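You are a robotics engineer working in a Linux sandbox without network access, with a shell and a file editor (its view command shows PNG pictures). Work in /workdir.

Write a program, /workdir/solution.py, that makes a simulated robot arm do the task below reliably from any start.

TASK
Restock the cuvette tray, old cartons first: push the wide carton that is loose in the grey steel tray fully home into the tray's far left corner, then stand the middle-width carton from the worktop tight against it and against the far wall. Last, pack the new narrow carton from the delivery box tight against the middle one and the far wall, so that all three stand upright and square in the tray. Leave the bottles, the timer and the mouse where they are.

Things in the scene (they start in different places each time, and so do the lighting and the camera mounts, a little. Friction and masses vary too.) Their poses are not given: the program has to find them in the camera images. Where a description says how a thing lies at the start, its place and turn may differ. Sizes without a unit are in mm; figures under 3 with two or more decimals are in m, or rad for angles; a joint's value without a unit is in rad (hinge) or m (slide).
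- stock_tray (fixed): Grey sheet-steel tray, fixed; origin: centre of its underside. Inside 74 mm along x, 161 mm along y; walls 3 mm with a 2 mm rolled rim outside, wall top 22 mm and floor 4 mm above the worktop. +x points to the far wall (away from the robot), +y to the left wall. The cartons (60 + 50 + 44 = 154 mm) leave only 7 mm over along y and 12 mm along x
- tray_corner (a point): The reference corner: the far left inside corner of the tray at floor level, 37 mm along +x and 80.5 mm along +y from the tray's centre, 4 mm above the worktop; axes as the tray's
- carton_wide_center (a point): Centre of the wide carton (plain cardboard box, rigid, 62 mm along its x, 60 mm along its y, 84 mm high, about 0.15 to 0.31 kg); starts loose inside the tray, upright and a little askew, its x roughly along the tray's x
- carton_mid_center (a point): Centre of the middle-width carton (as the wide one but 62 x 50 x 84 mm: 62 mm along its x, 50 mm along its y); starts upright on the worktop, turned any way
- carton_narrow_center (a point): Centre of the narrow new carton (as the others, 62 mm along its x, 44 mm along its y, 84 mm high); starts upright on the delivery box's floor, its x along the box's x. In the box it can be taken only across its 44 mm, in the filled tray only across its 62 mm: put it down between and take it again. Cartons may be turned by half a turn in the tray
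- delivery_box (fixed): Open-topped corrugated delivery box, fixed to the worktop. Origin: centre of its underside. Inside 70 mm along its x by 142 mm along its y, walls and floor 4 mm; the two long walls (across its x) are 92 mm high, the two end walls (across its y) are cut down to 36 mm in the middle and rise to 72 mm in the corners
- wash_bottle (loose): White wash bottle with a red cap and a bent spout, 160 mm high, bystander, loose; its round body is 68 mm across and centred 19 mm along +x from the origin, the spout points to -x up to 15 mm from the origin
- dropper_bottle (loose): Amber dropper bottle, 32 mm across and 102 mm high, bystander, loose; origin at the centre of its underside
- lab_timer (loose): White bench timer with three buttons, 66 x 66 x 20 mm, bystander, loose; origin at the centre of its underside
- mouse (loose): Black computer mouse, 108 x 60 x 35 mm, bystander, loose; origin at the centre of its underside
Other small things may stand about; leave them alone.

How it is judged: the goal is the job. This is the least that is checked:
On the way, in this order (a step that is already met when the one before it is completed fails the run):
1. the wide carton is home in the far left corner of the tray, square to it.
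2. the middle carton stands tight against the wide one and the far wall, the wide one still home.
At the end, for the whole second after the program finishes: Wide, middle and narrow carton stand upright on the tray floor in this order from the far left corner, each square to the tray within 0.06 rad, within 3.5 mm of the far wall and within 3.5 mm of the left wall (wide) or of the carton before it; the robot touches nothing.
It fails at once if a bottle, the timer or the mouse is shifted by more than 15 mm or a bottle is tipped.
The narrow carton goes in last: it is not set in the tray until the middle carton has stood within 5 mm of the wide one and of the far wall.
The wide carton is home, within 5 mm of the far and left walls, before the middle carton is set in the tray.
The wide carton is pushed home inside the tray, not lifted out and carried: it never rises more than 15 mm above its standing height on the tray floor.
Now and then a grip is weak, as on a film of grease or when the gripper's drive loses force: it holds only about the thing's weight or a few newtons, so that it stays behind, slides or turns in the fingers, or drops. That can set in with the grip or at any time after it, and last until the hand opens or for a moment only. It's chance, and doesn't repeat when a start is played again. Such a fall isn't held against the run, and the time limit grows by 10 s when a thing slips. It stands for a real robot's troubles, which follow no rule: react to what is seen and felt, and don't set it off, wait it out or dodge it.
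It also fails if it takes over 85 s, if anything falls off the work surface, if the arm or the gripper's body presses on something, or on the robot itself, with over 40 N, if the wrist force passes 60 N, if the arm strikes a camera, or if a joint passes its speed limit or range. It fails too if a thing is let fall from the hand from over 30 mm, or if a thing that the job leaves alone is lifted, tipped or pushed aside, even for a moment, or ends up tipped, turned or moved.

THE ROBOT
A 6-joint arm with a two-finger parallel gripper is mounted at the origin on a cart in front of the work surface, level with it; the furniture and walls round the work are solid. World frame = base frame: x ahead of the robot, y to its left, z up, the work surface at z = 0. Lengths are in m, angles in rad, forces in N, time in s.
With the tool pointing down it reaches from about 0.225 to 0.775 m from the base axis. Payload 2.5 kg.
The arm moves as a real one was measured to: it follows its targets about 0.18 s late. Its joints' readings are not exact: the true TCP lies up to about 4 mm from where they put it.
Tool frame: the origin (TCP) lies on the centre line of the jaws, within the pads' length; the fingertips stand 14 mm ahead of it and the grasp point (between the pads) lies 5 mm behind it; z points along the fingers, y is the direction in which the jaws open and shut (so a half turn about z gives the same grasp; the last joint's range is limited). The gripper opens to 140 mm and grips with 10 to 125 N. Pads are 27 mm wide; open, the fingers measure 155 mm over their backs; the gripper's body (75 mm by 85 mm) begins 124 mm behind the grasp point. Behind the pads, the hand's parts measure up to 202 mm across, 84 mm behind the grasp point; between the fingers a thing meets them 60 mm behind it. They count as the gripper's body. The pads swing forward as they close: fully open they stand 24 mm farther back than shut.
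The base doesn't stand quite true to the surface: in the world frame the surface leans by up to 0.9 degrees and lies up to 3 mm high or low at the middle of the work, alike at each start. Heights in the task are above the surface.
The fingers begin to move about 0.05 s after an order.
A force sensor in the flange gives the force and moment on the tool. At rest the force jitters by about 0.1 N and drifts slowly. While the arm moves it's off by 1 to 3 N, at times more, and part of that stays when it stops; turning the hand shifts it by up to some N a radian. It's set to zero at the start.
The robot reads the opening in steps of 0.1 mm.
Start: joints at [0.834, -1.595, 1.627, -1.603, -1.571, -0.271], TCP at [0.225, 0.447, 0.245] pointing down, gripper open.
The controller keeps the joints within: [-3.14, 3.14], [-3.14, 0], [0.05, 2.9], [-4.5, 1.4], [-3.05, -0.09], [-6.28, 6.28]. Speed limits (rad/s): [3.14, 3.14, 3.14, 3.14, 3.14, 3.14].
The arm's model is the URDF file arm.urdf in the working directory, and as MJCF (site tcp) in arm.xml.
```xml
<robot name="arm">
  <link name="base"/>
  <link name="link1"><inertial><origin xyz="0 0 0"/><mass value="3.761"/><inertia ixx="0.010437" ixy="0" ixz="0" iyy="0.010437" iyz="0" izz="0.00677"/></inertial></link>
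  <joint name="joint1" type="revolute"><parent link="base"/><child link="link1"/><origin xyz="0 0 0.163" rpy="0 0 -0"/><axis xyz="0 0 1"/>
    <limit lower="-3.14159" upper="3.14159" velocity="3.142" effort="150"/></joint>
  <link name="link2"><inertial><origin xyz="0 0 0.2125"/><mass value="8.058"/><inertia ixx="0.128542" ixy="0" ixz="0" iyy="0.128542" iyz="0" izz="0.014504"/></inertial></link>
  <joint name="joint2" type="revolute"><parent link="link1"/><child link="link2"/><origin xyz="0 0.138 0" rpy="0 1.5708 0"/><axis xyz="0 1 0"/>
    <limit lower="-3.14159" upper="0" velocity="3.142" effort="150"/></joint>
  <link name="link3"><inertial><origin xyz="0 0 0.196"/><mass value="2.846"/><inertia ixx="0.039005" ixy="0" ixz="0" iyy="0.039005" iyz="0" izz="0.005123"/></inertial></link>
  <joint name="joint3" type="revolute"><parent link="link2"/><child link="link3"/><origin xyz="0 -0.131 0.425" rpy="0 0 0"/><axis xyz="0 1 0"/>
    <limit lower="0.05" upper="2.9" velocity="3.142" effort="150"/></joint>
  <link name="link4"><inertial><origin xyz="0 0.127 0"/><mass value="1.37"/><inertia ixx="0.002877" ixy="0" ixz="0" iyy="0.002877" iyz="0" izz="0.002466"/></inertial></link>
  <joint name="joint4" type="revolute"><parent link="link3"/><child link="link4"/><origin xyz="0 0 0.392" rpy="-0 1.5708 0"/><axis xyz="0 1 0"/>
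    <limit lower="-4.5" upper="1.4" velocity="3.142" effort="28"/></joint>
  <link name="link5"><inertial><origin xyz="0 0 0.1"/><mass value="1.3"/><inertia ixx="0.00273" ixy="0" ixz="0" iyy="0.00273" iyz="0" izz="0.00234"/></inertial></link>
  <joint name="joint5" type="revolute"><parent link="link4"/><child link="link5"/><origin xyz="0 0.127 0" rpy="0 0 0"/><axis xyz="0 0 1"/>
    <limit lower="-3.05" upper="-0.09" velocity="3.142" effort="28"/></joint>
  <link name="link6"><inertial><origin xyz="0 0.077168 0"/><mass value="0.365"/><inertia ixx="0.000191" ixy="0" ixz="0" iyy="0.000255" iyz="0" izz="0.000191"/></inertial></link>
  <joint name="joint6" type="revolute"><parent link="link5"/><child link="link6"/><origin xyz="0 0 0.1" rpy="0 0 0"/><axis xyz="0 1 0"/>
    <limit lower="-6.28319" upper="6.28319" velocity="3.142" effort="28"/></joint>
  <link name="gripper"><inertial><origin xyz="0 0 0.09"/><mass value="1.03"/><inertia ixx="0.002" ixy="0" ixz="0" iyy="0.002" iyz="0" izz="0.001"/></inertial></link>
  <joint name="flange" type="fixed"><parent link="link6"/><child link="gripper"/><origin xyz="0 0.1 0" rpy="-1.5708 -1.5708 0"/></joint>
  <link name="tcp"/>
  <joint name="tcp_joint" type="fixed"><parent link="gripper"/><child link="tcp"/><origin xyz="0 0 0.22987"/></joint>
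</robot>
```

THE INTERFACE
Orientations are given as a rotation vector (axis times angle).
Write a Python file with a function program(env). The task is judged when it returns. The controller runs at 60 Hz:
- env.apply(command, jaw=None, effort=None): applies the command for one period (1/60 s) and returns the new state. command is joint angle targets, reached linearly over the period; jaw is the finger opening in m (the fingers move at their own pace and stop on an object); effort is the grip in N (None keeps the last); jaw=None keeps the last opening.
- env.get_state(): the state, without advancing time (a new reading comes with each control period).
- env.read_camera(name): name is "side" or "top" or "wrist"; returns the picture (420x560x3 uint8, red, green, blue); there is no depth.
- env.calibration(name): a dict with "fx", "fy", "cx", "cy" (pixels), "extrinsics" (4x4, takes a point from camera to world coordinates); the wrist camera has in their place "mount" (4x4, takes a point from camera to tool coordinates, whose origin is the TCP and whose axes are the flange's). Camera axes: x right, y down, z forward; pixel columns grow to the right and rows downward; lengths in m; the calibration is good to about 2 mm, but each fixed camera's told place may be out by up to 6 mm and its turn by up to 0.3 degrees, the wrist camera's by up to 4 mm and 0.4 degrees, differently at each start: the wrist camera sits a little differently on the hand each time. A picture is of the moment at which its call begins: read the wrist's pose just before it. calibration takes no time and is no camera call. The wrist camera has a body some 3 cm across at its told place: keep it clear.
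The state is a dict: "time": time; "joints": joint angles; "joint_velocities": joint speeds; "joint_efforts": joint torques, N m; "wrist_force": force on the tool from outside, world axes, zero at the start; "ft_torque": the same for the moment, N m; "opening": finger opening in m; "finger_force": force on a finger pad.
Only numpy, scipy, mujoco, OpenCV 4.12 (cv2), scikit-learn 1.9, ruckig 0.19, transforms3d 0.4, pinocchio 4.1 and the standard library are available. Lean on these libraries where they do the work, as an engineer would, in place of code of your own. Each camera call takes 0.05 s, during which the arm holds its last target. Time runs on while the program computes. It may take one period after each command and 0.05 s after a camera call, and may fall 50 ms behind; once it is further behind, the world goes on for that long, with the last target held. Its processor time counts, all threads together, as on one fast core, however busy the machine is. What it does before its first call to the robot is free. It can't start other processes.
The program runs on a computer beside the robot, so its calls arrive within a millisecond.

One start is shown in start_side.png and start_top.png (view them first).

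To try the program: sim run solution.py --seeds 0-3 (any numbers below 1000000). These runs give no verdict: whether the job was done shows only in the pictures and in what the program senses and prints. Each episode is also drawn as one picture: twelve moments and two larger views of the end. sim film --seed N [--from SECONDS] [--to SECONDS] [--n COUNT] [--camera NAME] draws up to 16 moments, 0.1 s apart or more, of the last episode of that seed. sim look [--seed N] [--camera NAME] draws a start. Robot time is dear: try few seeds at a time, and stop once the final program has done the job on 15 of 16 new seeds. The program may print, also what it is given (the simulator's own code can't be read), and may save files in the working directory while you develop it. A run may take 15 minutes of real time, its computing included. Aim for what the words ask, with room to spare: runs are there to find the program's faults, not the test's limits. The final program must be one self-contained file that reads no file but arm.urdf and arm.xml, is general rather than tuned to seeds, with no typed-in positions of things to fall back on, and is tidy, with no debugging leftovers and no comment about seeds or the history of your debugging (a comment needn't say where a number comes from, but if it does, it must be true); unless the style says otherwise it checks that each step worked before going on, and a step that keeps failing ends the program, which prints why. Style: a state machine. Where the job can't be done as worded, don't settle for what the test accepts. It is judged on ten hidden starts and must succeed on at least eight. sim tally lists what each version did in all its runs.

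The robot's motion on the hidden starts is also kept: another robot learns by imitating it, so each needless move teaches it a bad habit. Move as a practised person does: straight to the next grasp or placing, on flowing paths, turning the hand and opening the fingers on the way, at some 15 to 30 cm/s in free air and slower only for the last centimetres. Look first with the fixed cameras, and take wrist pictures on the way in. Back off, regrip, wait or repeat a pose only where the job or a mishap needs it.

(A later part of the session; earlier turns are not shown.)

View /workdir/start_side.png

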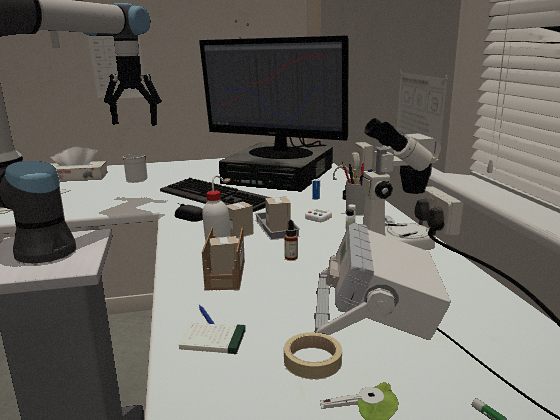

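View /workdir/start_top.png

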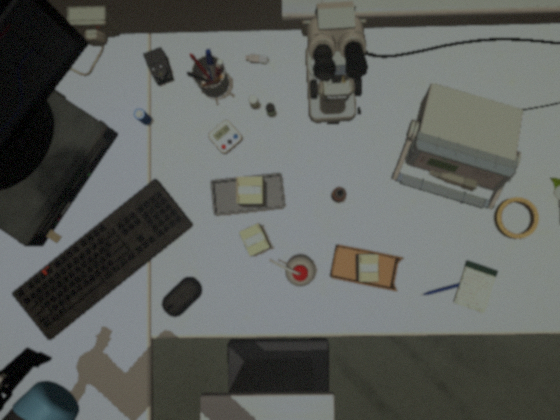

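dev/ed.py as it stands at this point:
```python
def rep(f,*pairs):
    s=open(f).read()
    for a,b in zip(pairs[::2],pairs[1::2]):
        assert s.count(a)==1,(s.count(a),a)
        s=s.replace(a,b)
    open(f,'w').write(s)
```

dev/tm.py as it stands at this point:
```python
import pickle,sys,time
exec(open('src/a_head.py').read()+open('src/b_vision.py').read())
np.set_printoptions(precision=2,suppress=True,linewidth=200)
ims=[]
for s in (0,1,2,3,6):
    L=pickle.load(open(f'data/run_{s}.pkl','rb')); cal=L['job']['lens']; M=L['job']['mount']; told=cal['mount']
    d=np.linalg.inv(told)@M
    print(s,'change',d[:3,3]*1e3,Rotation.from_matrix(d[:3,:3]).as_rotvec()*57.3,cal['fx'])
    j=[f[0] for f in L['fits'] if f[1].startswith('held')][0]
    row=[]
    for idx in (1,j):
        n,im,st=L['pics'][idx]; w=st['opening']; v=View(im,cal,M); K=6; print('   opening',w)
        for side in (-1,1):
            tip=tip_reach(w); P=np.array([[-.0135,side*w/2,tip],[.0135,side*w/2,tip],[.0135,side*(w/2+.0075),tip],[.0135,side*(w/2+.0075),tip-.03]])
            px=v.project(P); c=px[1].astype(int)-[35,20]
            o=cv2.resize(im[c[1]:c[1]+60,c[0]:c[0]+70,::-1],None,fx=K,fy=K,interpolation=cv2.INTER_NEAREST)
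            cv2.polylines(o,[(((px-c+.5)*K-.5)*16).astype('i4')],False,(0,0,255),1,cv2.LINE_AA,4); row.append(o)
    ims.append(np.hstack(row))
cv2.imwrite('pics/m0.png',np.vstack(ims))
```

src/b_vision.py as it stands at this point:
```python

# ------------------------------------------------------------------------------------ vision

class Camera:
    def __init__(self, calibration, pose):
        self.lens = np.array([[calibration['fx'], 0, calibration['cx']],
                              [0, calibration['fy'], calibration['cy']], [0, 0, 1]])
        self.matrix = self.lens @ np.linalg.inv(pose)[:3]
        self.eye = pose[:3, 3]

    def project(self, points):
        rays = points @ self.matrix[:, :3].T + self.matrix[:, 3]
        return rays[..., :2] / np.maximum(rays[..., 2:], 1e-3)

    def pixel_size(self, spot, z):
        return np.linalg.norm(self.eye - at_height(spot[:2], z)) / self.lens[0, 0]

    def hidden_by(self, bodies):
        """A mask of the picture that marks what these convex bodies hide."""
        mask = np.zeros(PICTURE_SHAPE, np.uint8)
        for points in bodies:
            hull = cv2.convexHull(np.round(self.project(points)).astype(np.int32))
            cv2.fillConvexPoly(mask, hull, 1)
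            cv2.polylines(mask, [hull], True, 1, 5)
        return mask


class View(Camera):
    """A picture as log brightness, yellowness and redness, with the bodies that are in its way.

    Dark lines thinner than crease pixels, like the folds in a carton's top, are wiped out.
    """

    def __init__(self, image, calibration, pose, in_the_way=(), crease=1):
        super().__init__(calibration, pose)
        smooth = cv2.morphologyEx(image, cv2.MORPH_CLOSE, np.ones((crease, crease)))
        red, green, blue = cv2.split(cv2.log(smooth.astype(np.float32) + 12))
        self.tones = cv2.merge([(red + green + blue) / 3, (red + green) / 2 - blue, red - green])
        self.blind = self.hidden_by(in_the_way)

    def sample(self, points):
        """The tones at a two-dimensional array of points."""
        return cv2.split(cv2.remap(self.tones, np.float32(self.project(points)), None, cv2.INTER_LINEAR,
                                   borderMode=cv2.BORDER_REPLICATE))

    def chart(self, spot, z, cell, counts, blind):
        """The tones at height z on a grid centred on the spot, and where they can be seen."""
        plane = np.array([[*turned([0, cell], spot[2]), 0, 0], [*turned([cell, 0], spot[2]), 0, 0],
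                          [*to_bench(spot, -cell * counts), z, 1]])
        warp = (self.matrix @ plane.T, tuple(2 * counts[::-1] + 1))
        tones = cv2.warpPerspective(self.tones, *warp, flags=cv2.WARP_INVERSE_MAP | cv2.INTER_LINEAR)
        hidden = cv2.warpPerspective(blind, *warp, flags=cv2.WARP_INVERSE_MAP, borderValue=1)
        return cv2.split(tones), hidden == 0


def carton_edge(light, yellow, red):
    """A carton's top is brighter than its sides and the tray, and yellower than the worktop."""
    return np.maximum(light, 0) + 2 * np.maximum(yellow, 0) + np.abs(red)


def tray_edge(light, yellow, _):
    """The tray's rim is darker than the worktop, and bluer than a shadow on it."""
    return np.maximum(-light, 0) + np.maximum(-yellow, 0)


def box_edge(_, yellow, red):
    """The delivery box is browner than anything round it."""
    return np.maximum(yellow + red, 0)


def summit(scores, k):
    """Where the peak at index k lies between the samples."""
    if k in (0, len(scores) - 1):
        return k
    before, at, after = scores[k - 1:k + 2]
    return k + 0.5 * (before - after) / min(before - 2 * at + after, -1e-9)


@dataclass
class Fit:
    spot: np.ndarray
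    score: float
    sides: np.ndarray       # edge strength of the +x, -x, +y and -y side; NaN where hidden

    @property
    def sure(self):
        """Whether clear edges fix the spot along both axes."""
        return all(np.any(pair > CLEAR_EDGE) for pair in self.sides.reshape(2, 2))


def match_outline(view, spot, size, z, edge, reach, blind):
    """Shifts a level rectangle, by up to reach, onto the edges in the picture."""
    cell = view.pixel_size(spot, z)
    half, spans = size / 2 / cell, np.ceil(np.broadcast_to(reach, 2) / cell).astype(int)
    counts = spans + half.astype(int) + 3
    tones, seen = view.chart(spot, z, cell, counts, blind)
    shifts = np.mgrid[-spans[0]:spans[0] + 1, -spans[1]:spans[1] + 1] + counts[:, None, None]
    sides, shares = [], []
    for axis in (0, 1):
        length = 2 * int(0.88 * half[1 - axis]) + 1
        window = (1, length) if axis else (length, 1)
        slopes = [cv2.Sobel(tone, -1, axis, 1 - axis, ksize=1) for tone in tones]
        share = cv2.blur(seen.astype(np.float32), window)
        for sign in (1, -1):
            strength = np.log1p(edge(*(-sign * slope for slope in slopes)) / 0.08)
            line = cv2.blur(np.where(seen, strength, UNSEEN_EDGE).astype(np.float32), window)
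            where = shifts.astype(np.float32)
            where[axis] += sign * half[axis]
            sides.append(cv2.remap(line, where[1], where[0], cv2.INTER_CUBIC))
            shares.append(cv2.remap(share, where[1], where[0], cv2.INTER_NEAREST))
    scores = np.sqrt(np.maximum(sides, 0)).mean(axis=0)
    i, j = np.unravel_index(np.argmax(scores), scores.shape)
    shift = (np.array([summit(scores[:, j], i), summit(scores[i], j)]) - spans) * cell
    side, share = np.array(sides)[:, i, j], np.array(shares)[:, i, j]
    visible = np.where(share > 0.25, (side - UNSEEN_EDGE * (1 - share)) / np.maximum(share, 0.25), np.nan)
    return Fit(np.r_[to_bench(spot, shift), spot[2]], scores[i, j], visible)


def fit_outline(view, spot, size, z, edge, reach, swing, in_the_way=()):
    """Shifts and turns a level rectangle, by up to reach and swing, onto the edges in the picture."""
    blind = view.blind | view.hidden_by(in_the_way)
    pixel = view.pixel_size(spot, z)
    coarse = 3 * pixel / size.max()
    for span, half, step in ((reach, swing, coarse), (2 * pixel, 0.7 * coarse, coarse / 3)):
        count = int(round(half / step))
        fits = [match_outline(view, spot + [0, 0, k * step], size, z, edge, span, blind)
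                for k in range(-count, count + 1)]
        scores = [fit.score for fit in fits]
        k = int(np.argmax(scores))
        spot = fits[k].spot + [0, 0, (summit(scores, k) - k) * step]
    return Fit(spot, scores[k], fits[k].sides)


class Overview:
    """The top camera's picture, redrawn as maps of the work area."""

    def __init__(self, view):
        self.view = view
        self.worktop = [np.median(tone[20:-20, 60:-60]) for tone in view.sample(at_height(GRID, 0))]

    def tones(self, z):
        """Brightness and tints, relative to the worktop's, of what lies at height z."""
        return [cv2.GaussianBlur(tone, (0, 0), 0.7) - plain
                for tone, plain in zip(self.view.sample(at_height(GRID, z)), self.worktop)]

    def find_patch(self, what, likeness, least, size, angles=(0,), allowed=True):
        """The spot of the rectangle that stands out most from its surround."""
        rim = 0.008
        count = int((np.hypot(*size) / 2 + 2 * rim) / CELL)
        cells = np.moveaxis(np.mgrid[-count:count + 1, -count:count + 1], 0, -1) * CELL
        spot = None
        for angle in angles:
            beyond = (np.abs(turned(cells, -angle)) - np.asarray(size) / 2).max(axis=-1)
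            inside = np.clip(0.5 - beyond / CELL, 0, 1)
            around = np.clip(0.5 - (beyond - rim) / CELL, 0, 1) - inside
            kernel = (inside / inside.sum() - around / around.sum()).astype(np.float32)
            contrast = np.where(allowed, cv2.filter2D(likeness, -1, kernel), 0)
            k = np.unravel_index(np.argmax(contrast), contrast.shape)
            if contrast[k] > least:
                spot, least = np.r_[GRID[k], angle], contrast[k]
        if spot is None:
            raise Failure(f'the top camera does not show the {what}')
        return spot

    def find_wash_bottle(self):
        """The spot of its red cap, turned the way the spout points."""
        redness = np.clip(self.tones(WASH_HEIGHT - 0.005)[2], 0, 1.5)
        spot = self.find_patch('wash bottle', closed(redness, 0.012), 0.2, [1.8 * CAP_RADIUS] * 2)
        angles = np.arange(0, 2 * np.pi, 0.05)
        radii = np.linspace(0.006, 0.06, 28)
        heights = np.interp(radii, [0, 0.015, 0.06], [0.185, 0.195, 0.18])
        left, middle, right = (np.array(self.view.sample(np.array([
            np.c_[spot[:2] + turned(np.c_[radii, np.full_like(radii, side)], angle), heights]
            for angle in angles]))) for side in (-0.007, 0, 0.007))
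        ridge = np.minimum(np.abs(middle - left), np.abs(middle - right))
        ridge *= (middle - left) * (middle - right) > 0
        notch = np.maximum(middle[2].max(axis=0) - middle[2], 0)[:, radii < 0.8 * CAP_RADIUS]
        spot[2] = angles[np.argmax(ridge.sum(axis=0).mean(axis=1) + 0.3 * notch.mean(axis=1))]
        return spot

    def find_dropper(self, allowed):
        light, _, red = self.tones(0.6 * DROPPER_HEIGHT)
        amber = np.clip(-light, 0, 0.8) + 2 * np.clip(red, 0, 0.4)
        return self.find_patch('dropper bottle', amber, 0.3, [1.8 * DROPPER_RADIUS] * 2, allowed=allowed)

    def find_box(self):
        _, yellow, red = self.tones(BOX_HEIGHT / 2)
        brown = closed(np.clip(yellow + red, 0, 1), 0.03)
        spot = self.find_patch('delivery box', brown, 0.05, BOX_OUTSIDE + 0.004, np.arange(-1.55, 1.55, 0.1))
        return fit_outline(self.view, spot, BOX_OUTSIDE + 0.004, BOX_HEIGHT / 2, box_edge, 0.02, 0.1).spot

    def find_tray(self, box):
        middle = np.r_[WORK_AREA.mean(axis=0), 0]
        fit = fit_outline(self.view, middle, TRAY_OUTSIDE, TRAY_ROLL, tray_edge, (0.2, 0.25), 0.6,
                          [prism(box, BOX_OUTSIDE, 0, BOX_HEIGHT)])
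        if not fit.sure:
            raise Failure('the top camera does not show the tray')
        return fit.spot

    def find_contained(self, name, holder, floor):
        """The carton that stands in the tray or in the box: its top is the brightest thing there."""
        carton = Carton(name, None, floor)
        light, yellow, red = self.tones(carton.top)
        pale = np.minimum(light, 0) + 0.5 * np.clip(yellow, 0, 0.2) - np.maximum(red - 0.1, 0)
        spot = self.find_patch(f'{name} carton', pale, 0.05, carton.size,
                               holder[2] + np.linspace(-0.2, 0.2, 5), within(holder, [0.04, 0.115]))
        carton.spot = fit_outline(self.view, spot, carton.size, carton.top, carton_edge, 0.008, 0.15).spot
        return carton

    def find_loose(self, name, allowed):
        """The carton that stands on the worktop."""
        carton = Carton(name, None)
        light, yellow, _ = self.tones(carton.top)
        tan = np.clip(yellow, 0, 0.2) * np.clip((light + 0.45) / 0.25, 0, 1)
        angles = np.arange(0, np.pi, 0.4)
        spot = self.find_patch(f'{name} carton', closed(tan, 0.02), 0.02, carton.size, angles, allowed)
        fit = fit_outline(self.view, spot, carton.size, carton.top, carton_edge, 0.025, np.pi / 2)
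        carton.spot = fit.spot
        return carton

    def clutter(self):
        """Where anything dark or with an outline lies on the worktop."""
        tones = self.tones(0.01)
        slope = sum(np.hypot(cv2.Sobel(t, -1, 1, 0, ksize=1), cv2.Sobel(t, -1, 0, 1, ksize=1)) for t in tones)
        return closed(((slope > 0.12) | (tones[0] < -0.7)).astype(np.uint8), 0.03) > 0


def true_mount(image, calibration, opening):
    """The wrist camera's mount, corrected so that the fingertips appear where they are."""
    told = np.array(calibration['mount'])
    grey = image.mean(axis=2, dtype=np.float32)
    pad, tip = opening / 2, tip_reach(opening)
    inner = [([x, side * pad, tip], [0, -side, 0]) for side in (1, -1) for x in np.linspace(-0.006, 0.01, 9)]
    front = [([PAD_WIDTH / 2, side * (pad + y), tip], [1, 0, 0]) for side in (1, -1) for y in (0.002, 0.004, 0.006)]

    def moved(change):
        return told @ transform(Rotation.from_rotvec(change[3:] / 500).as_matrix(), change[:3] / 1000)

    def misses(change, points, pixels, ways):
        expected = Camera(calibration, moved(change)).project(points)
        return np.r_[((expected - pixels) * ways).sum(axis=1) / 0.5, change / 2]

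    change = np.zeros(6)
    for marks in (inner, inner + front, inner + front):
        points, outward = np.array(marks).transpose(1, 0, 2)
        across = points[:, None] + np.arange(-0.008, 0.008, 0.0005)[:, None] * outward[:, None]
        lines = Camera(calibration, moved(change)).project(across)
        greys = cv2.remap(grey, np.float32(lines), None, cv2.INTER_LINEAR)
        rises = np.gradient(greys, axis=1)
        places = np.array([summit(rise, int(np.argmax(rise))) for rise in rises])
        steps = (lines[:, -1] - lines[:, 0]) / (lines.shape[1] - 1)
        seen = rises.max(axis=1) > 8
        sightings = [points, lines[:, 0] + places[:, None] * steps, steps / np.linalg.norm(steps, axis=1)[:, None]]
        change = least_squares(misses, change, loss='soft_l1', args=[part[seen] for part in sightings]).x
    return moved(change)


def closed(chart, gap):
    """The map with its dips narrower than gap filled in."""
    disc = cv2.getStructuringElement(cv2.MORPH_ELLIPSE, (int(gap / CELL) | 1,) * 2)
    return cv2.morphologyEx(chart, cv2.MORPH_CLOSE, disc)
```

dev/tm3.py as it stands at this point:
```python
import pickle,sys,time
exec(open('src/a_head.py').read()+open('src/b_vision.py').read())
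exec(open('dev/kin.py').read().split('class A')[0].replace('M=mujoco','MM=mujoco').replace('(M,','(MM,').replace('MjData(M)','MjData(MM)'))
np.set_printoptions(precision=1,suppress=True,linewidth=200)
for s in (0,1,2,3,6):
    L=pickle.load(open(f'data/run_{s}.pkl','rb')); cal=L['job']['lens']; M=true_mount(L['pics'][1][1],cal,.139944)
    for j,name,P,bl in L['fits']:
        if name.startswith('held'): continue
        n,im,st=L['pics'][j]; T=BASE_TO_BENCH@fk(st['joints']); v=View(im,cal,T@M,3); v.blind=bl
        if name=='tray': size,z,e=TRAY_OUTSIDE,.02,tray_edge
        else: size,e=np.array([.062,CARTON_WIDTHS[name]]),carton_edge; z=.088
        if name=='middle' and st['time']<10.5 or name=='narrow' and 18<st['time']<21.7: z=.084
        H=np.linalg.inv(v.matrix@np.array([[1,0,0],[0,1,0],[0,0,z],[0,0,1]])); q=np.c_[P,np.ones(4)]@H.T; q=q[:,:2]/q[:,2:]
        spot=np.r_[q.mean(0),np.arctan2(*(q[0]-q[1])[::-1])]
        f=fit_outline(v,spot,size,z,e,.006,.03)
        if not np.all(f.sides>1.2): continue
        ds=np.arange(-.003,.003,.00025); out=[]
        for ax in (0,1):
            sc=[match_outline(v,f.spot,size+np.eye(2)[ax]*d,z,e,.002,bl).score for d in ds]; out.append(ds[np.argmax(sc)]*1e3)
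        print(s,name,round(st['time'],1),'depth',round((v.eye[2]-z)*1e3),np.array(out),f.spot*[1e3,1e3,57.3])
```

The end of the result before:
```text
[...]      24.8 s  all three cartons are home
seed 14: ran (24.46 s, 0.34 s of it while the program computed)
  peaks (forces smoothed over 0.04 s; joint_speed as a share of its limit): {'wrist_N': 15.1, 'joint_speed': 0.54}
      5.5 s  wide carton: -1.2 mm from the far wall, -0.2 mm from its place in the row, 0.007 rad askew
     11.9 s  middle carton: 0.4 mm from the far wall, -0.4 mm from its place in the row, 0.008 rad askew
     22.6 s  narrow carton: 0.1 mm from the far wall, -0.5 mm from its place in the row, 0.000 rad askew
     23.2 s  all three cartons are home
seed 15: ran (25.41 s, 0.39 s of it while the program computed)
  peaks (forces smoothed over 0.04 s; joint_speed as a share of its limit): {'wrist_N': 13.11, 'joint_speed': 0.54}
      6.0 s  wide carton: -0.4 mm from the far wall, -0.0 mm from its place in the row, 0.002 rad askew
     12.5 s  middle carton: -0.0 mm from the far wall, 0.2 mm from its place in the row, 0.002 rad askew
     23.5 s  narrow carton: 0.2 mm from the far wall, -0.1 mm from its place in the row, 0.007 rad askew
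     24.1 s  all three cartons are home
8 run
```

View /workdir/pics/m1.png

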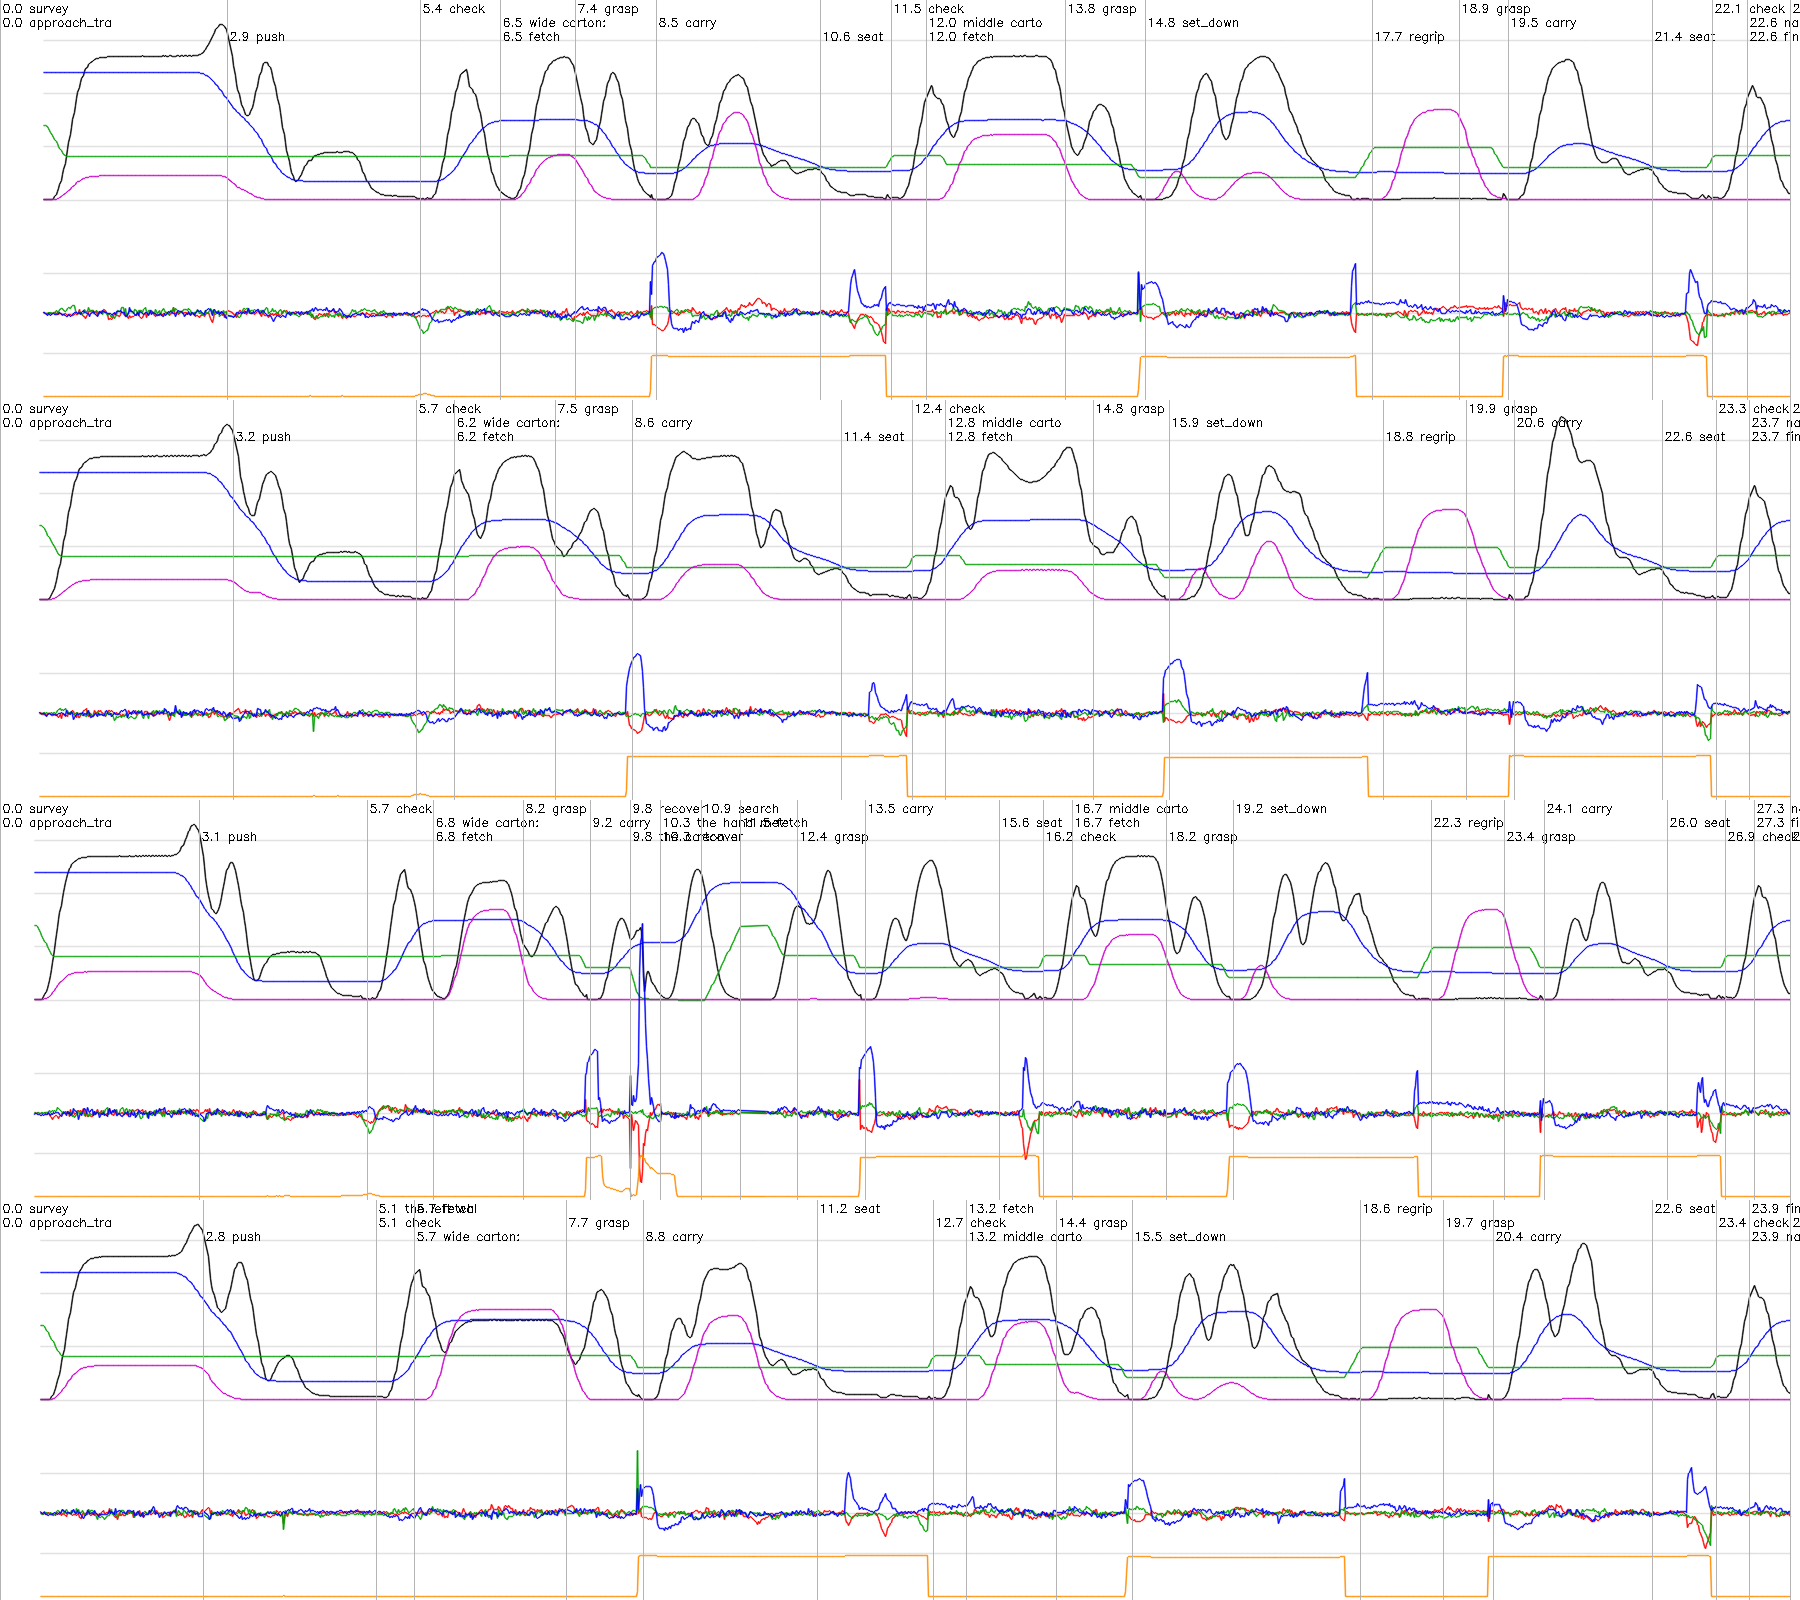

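```bash
cd /workdir; for s in 8 10 11; do awk "/^seed $s:/{f=1} f&&/carry/{exit} f" out.txt; done; grep -A3 search out.txt; python - <<'E'
import pickle,numpy as np
np.set_printoptions(precision=1,suppress=True,linewidth=200)
L=pickle.load(open('data/run_10.pkl','rb'))
for st,p,T,rf,j in L['ticks'][::2]:
    if 9.05<st['time']<10.0: print(round(st['time'],2),T[:3,3]*1e3,round(st['opening']*1e3,1),round(st['finger_force'],1),st['wrist_force']-rf)
import cv2
ims=[]
for s,idx in ((8,(2,3,4)),(10,(2,3,4)),(11,(2,3,6))):
    L=pickle.load(open(f'data/run_{s}.pkl','rb')); row=[]
    for i in idx:
        o=cv2.resize(L['pics'][i][1][:,:,::-1],None,fx=2.5,fy=2.5,interpolation=cv2.INTER_CUBIC); c=None
        for j,name,P,bl in L['fits']:
            if j==i:
                for q in (P+.5)*2.5: cv2.drawMarker(o,q.astype(int),(0,0,255),cv2.MARKER_CROSS,25)
                if name=='tray': c=(P.mean(0)*2.5).astype(int)
        row.append(o[c[1]-250:c[1]+250,c[0]-310:c[0]+310])
    ims.append(np.hstack(row))
cv2.imwrite('pics/m0.png',np.vstack(ims))
E
```

View /workdir/pics/m0.png

```text
seed 8: ran (24.52 s, 0.52 s of it while the program computed)
  peaks (forces smoothed over 0.04 s; joint_speed as a share of its limit): {'wrist_N': 14.9, 'joint_speed': 0.54}
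  printed:
      0.0 s  survey
      0.0 s  approach_tray
            fit wide [-2.   0.3 -0.3] [2.6 1.8 2.4 2.4] 1.52
            fit tray [-2.   0.1 -0.6] [1.9 1.8 1.6 1.7] 1.24
      2.9 s  push
      5.4 s  check
            fit wide [-0.9  1.5  0.3] [2.5 1.6 2.3 2.1] 1.36
            fit tray [1.9 0.9 0.2] [1.6 nan 2.  1.8] 1.17
            fit wide [ 0.1 -0.2 -0.1] [2.6 2.  2.1 2.4] 1.51
            fit tray [-2.9  0.2  0.7] [1.4 nan 1.6 1.8] 1.17
      6.5 s  wide carton: -1.0 mm from the far wall, -0.2 mm from its place in the row, 0.012 rad askew
      6.5 s  fetch
            fit middle [ 0.1  0.9 -0.3] [1.8 2.6 1.6 2.2] 1.42
      7.4 s  grasp
seed 10: ran (29.24 s, 0.81 s of it while the program computed)
  peaks (forces smoothed over 0.04 s; joint_speed as a share of its limit): {'wrist_N': 41.35, 'joint_speed': 0.62}
  printed:
      0.0 s  survey
      0.0 s  approach_tray
            fit wide [-2.3 -3.5 -0.5] [2.8 1.7 2.1 1.6] 1.42
            fit tray [-3.1 -4.9 -0.6] [2.1 2.3 2.3 1.6] 1.27
      3.1 s  push
      5.7 s  check
            fit wide [ 0.1  0.8 -0.3] [2.3 2.1 2.4 2.4] 1.4
            fit tray [ 3.  -0.   0.1] [1.7 nan 2.  2. ] 1.2
            fit wide [-0.1 -0.2  0.1] [2.1 2.3 2.6 2.5] 1.53
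            fit tray [-0.9  0.4 -0.5] [1.9 nan 1.9 2.2] 1.22
      6.8 s  wide carton: 2.5 mm from the far wall, 0.1 mm from its place in the row, 0.005 rad askew
      6.8 s  fetch
            fit middle [-0.2  2.1  0. ] [1.8 1.8 1.6 1.9] 1.33
      8.2 s  grasp
seed 11: ran (25.79 s, 0.49 s of it while the program computed)
  peaks (forces smoothed over 0.04 s; joint_speed as a share of its limit): {'wrist_N': 9.4, 'joint_speed': 0.59}
  printed:
      0.0 s  survey
      0.0 s  approach_tray
            fit wide [ 6.5 -1.6 -1.1] [2.8 1.5 1.4 2.4] 1.4
            fit tray [ 4.  -4.6 -0.4] [2.1 1.1 1.7 1.4] 1.2
      2.8 s  push
      5.1 s  the left wall was not felt
      5.1 s  check
            fit wide [ 0.2  5.2 -0.2] [2.  1.5 2.6 1.8] 1.32
            fit tray [-0.7  0.9 -0.1] [2.2 nan 0.8 1. ] 1.0
      5.7 s  wide carton: 0.0 mm from the far wall, -4.4 mm from its place in the row, 0.002 rad askew
      5.7 s  fetch
            fit middle [ 1.3  4.3 -0.8] [1.9 1.9 2.1 1.7] 1.38
      7.7 s  grasp
     10.9 s  search
            fit search [19.4 -0.7 -7.7] [1.8 1.9 2.6 1.8] 1.41
     11.5 s  fetch
            fit middle [ 0.6 -0.4  0.3] [1.8 1.6 2.1 1.8] 1.35
     12.4 s  grasp
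9.07 [441.1 -63.9  50.2] 74.1 0.0 [ 1.  -0.7  0.6]
9.1 [441.1 -63.9  49.9] 65.9 0.0 [ 0.4 -0.8  0.2]
9.13 [441.4 -64.   50. ] 61.2 39.4 [-1.5 -0.5 10.1]
9.17 [441.4 -64.1  50. ] 61.2 39.5 [-2.1  1.5 12.9]
9.2 [441.4 -64.1  50. ] 61.2 39.6 [-2.8  1.2 14.4]
9.23 [441.4 -64.1  50. ] 61.2 39.6 [-2.8  1.2 15.5]
9.27 [441.4 -64.1  49.9] 61.2 39.7 [-3.6  1.3 15.9]
9.3 [441.4 -64.1  50. ] 61.2 39.7 [-3.4  1.  15.6]
9.33 [441.4 -64.1  49.9] 61.2 40.8 [ 0.4 -0.8  3.8]
9.37 [441.3 -64.   49.9] 61.2 40.5 [ 1.2 -0.7 -0.1]
9.4 [441.1 -63.9  50.2] 61.7 14.6 [ 0.9 -0.9 -1.7]
9.43 [441.  -63.9  51. ] 61.7 10.2 [ 0.6 -0.5 -1.8]
9.47 [441.  -63.9  52.5] 61.7 9.1 [ 0.7 -0.3 -2.2]
9.5 [441.  -63.9  54.7] 61.7 8.6 [ 1.  -0.9 -2. ]
9.53 [441.  -63.9  57.7] 61.7 8.0 [ 0.6  0.4 -2. ]
9.57 [441.1 -63.9  61.3] 61.7 7.3 [ 0.5 -0.3 -1.8]
9.6 [441.1 -63.9  65.6] 61.7 6.5 [ 0.3  0.4 -1.4]
9.63 [441.2 -63.9  70.3] 61.7 5.8 [ 0.3  1.2 -0.9]
9.67 [441.3 -64.   75.3] 61.7 5.2 [0.1 0.3 0.3]
9.7 [441.5 -64.   80.4] 61.7 5.9 [-1.2 -0.1  0.1]
9.73 [441.9 -64.   85.3] 61.6 7.8 [-0.6 -0.  -0.1]
9.77 [442.6 -64.   89.8] 61.4 8.5 [-1.1 -0.5  0.3]
9.8 [443.9 -63.9  93.8] 61.2 8.6 [-1.4 -0.8  0.5]
9.83 [445.7 -63.8  97.1] 50.1 0.2 [-0.3  0.4  2.1]
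9.87 [448.5 -63.6  99.8] 36.9 1.7 [-4.4 -0.   4.5]
9.9 [451.9 -63.4 101.8] 23.4 1.3 [-1.8  0.4  3. ]
9.93 [455.9 -63.2 103.4] 10.0 19.8 [-3.2  0.4 12.5]
9.97 [460.  -63.3 105.1] 4.7 40.7 [-17.    0.7  42.7]
```

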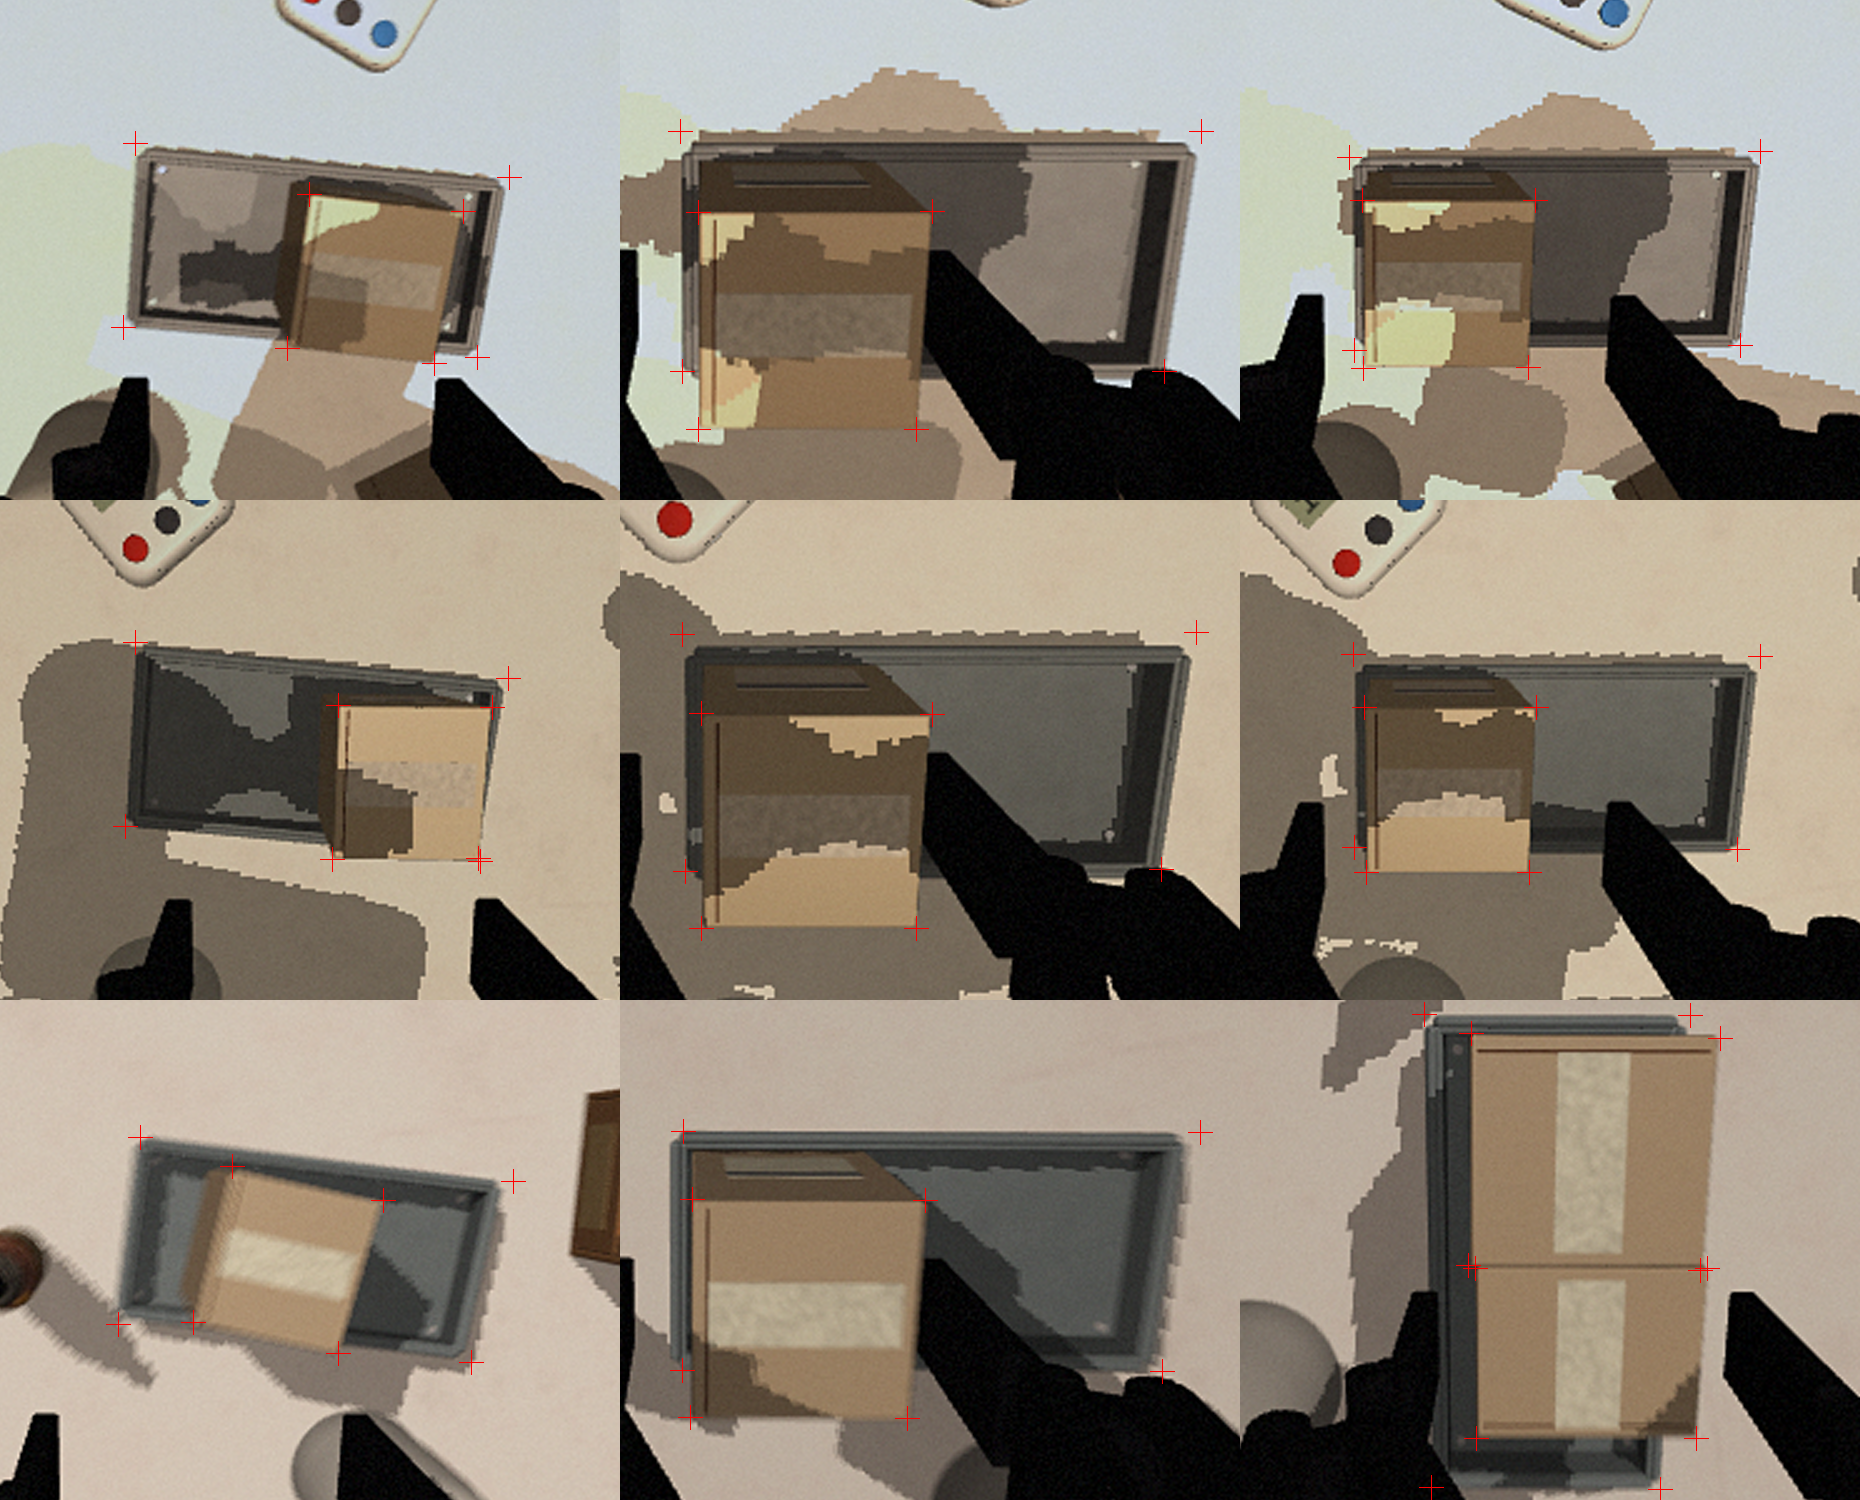

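```bash
cd /workdir; python - <<'E'
import sys; sys.path.insert(0,'dev'); from ed import rep
rep('src/b_vision.py',
'''    """Shifts a level rectangle, by up to reach, onto the edges in the picture."""
    cell = view.pixel_size(spot, z)
    half, spans = size / 2 / cell, np.ceil(np.broadcast_to(reach, 2) / cell).astype(int)
    counts = spans + half.astype(int) + 3
''','''    """Shifts a level rectangle, or several nested ones, by up to reach onto the edges in the picture."""
    cell = view.pixel_size(spot, z)
    halves, spans = np.atleast_2d(size) / 2 / cell, np.ceil(np.broadcast_to(reach, 2) / cell).astype(int)
    counts = spans + halves.max(axis=0).astype(int) + 3
''',"int(0.88 * half[1 - axis])","int(0.88 * halves[:, 1 - axis].min())",
'''            where = shifts.astype(np.float32)
            where[axis] += sign * half[axis]
            sides.append(cv2.remap(line, where[1], where[0], cv2.INTER_CUBIC))
            shares.append(cv2.remap(share, where[1], where[0], cv2.INTER_NEAREST))
''','''            places = [np.float32(shifts + (sign * half * np.eye(2)[axis])[:, None, None]) for half in halves]
            sides.append(np.mean([cv2.remap(line, j, i, cv2.INTER_CUBIC) for i, j in places], axis=0))
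            shares.append(np.mean([cv2.remap(share, j, i, cv2.INTER_NEAREST) for i, j in places], axis=0))
''',"coarse = 3 * pixel / size.max()","coarse = 3 * pixel / np.max(size)")
E
cat > dev/tt.py <<'E'
import pickle,sys,time,glob
exec(open('src/a_head.py').read()+open('src/b_vision.py').read())
exec(open('dev/kin.py').read().split('class A')[0].replace('M=mujoco','MM=mujoco').replace('(M,','(MM,').replace('MjData(M)','MjData(MM)'))
np.set_printoptions(precision=1,suppress=True,linewidth=200)
def e2(l,y,r): return np.maximum(-l-2*y,0)*.5+.5*np.maximum(-l,0)
def e3(l,y,r): return np.maximum(-l,0)+2*np.maximum(-y,0)
B=[TRAY_OUTSIDE,TRAY_INSIDE]
V={'outer':(TRAY_OUTSIDE,.02,tray_edge),'both':(B,.021,tray_edge),'both e2':(B,.021,e2),'both e3':(B,.021,e3),'in+1':([TRAY_OUTSIDE,TRAY_INSIDE+.001],.021,e3),'in-1':([TRAY_OUTSIDE,TRAY_INSIDE-.001],.021,e3)}
R={k:[] for k in V}
for s in range(16):
    L=pickle.load(open(f'data/run_{s}.pkl','rb')); cal=L['job']['lens']; M=true_mount(L['pics'][1][1],cal,.139944)
    tc=[t for t,n in L['notes'] if n=='check']
    def view(j):
        n,im,st=L['pics'][j]; T=BASE_TO_BENCH@fk(st['joints']); return View(im,cal,T@M,[p@T[:3,:3].T+T[:3,3] for p in finger_parts(st['opening'])],3)
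    def spot(v,P,z):
        H=np.linalg.inv(v.matrix@np.array([[1,0,0],[0,1,0],[0,0,z],[0,0,1]])); q=np.c_[P,np.ones(4)]@H.T; q=q[:,:2]/q[:,2:]
        return np.r_[q.mean(0),np.arctan2(*(q[0]-q[1])[::-1])]
    js=sorted({f[0] for f in L['fits'] if f[1]=='tray'}); truth=None; tr=L['job']['tray']
    for j in js[1:]+js[:1]:
        v=view(j); C={f[1]:spot(v,f[2],.088) for f in L['fits'] if f[0]==j and f[1] in CARTON_WIDTHS}
        if 'narrow' in C: continue
        if j!=js[0]:
            k='middle' if 'middle' in C else 'wide'; c=fit_outline(v,C[k],np.array([.0613,CARTON_WIDTHS[k]-.0007]),.088,carton_edge,.007,.03).spot
            truth=np.r_[c[:2]-turned([.006,.0505 if k=='wide' else -.0045],tr[2]),tr[2]]; kind=1+(k=='middle')
        else: kind=0
        if 'middle' in C: C['wide']=np.r_[to_bench(truth,[.006,.0505]),tr[2]]
        hide=[prism(sp,np.array([.062,CARTON_WIDTHS[k]]),.022,.088) for k,sp in C.items()]
        for k,(sz,z,e) in V.items():
            f=fit_outline(v,truth,sz,z,e,.008,.02,hide); R[k].append(np.r_[kind,to_local(truth,f.spot[:2])*1e3,(f.spot[2]-truth[2])*57.3,np.nanmax(f.sides[:2]),np.nanmax(f.sides[2:])])
for k,r in R.items():
    r=np.array(r); print(k)
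    for kind in range(3): q=r[r[:,0]==kind,1:]; print('   ',kind,len(q),'mean',q[:,:3].mean(0),'sd',q[:,:3].std(0),'min',q.min(0),'max',q[:,:3].max(0))
E
python dev/tt.py 2>&1 | grep -v Warn
```

```text
outer
    0 16 mean [-0.6 -0.9 -0. ] sd [0.8 1.8 0.4] min [-1.6 -6.4 -0.9  1.4  1.2] max [0.8 2.7 0.8]
    1 19 mean [ 0.2 -0.5  0. ] sd [1.5 0.4 0.3] min [-1.7 -1.3 -0.8  1.3  1.8] max [3.  0.1 0.6]
    2 16 mean [ 0.3 -0.1 -0.1] sd [0.3 0.8 0.2] min [-0.3 -0.9 -0.9  1.8  1.6] max [0.9 2.4 0.1]
both
    0 16 mean [-0.5 -0.4 -0.1] sd [1.  1.4 0.4] min [-1.5 -2.6 -0.9  1.   0.7] max [1.6 2.8 0.5]
    1 19 mean [ 1.5 -0.5 -0. ] sd [2.1 0.3 0.4] min [-1.5 -1.2 -1.1  0.8  1.5] max [6.3 0.  0.6]
    2 16 mean [-1.1 -0.1 -0.1] sd [2.5 0.8 0.2] min [-6.5 -0.9 -0.6  0.9  1.7] max [0.4 2.4 0.3]
both e2
    0 16 mean [-0.4 -0.4 -0.1] sd [0.9 1.4 0.4] min [-1.5 -2.6 -0.8  1.   0.6] max [1.5 3.  0.5]
    1 19 mean [ 1.1 -0.5  0.1] sd [2.  0.3 0.3] min [-1.3 -1.2 -0.5  0.8  1.5] max [6.3 0.  0.6]
    2 16 mean [-1.1 -0.1 -0.1] sd [2.4 0.8 0.2] min [-6.5 -0.9 -0.5  0.8  1.7] max [0.4 2.4 0.3]
both e3
    0 16 mean [-0.5 -0.4 -0.1] sd [1.  1.3 0.4] min [-1.5 -2.5 -0.9  1.   0.8] max [1.5 2.6 0.5]
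    1 19 mean [ 1.  -0.2  0.1] sd [2.2 1.4 0.3] min [-1.5 -1.1 -0.5  0.9  1.4] max [6.3 5.5 0.6]
    2 16 mean [-0.2 -0.1 -0. ] sd [1.5 0.8 0.3] min [-6.  -0.9 -0.5  0.9  1.8] max [1.  2.4 0.8]
in+1
    0 16 mean [-0.4 -0.3 -0.2] sd [1.  1.3 0.4] min [-1.6 -2.3 -1.1  1.1  0.8] max [1.6 2.8 0.4]
    1 19 mean [ 1.1 -0.3  0.1] sd [1.9 0.4 0.4] min [-1.4 -1.  -0.8  1.   1.7] max [4.3 0.2 0.8]
    2 16 mean [-0.5  0.1 -0. ] sd [1.9 0.7 0.2] min [-5.8 -0.6 -0.5  1.   1.7] max [0.5 2.6 0.3]
in-1
    0 16 mean [-0.5 -0.8 -0.1] sd [1.  1.1 0.5] min [-1.6 -2.9 -1.1  1.   0.7] max [1.5 2.4 0.5]
    1 19 mean [ 0.9 -0.7  0.1] sd [2.1 0.3 0.4] min [-1.6 -1.6 -1.   1.   1.7] max [ 6.7 -0.2  0.8]
    2 16 mean [ 0.4 -0.3  0.1] sd [0.5 0.8 0.5] min [-0.1 -1.1 -0.6  0.8  1.7] max [1.7 2.2 0.8]
```

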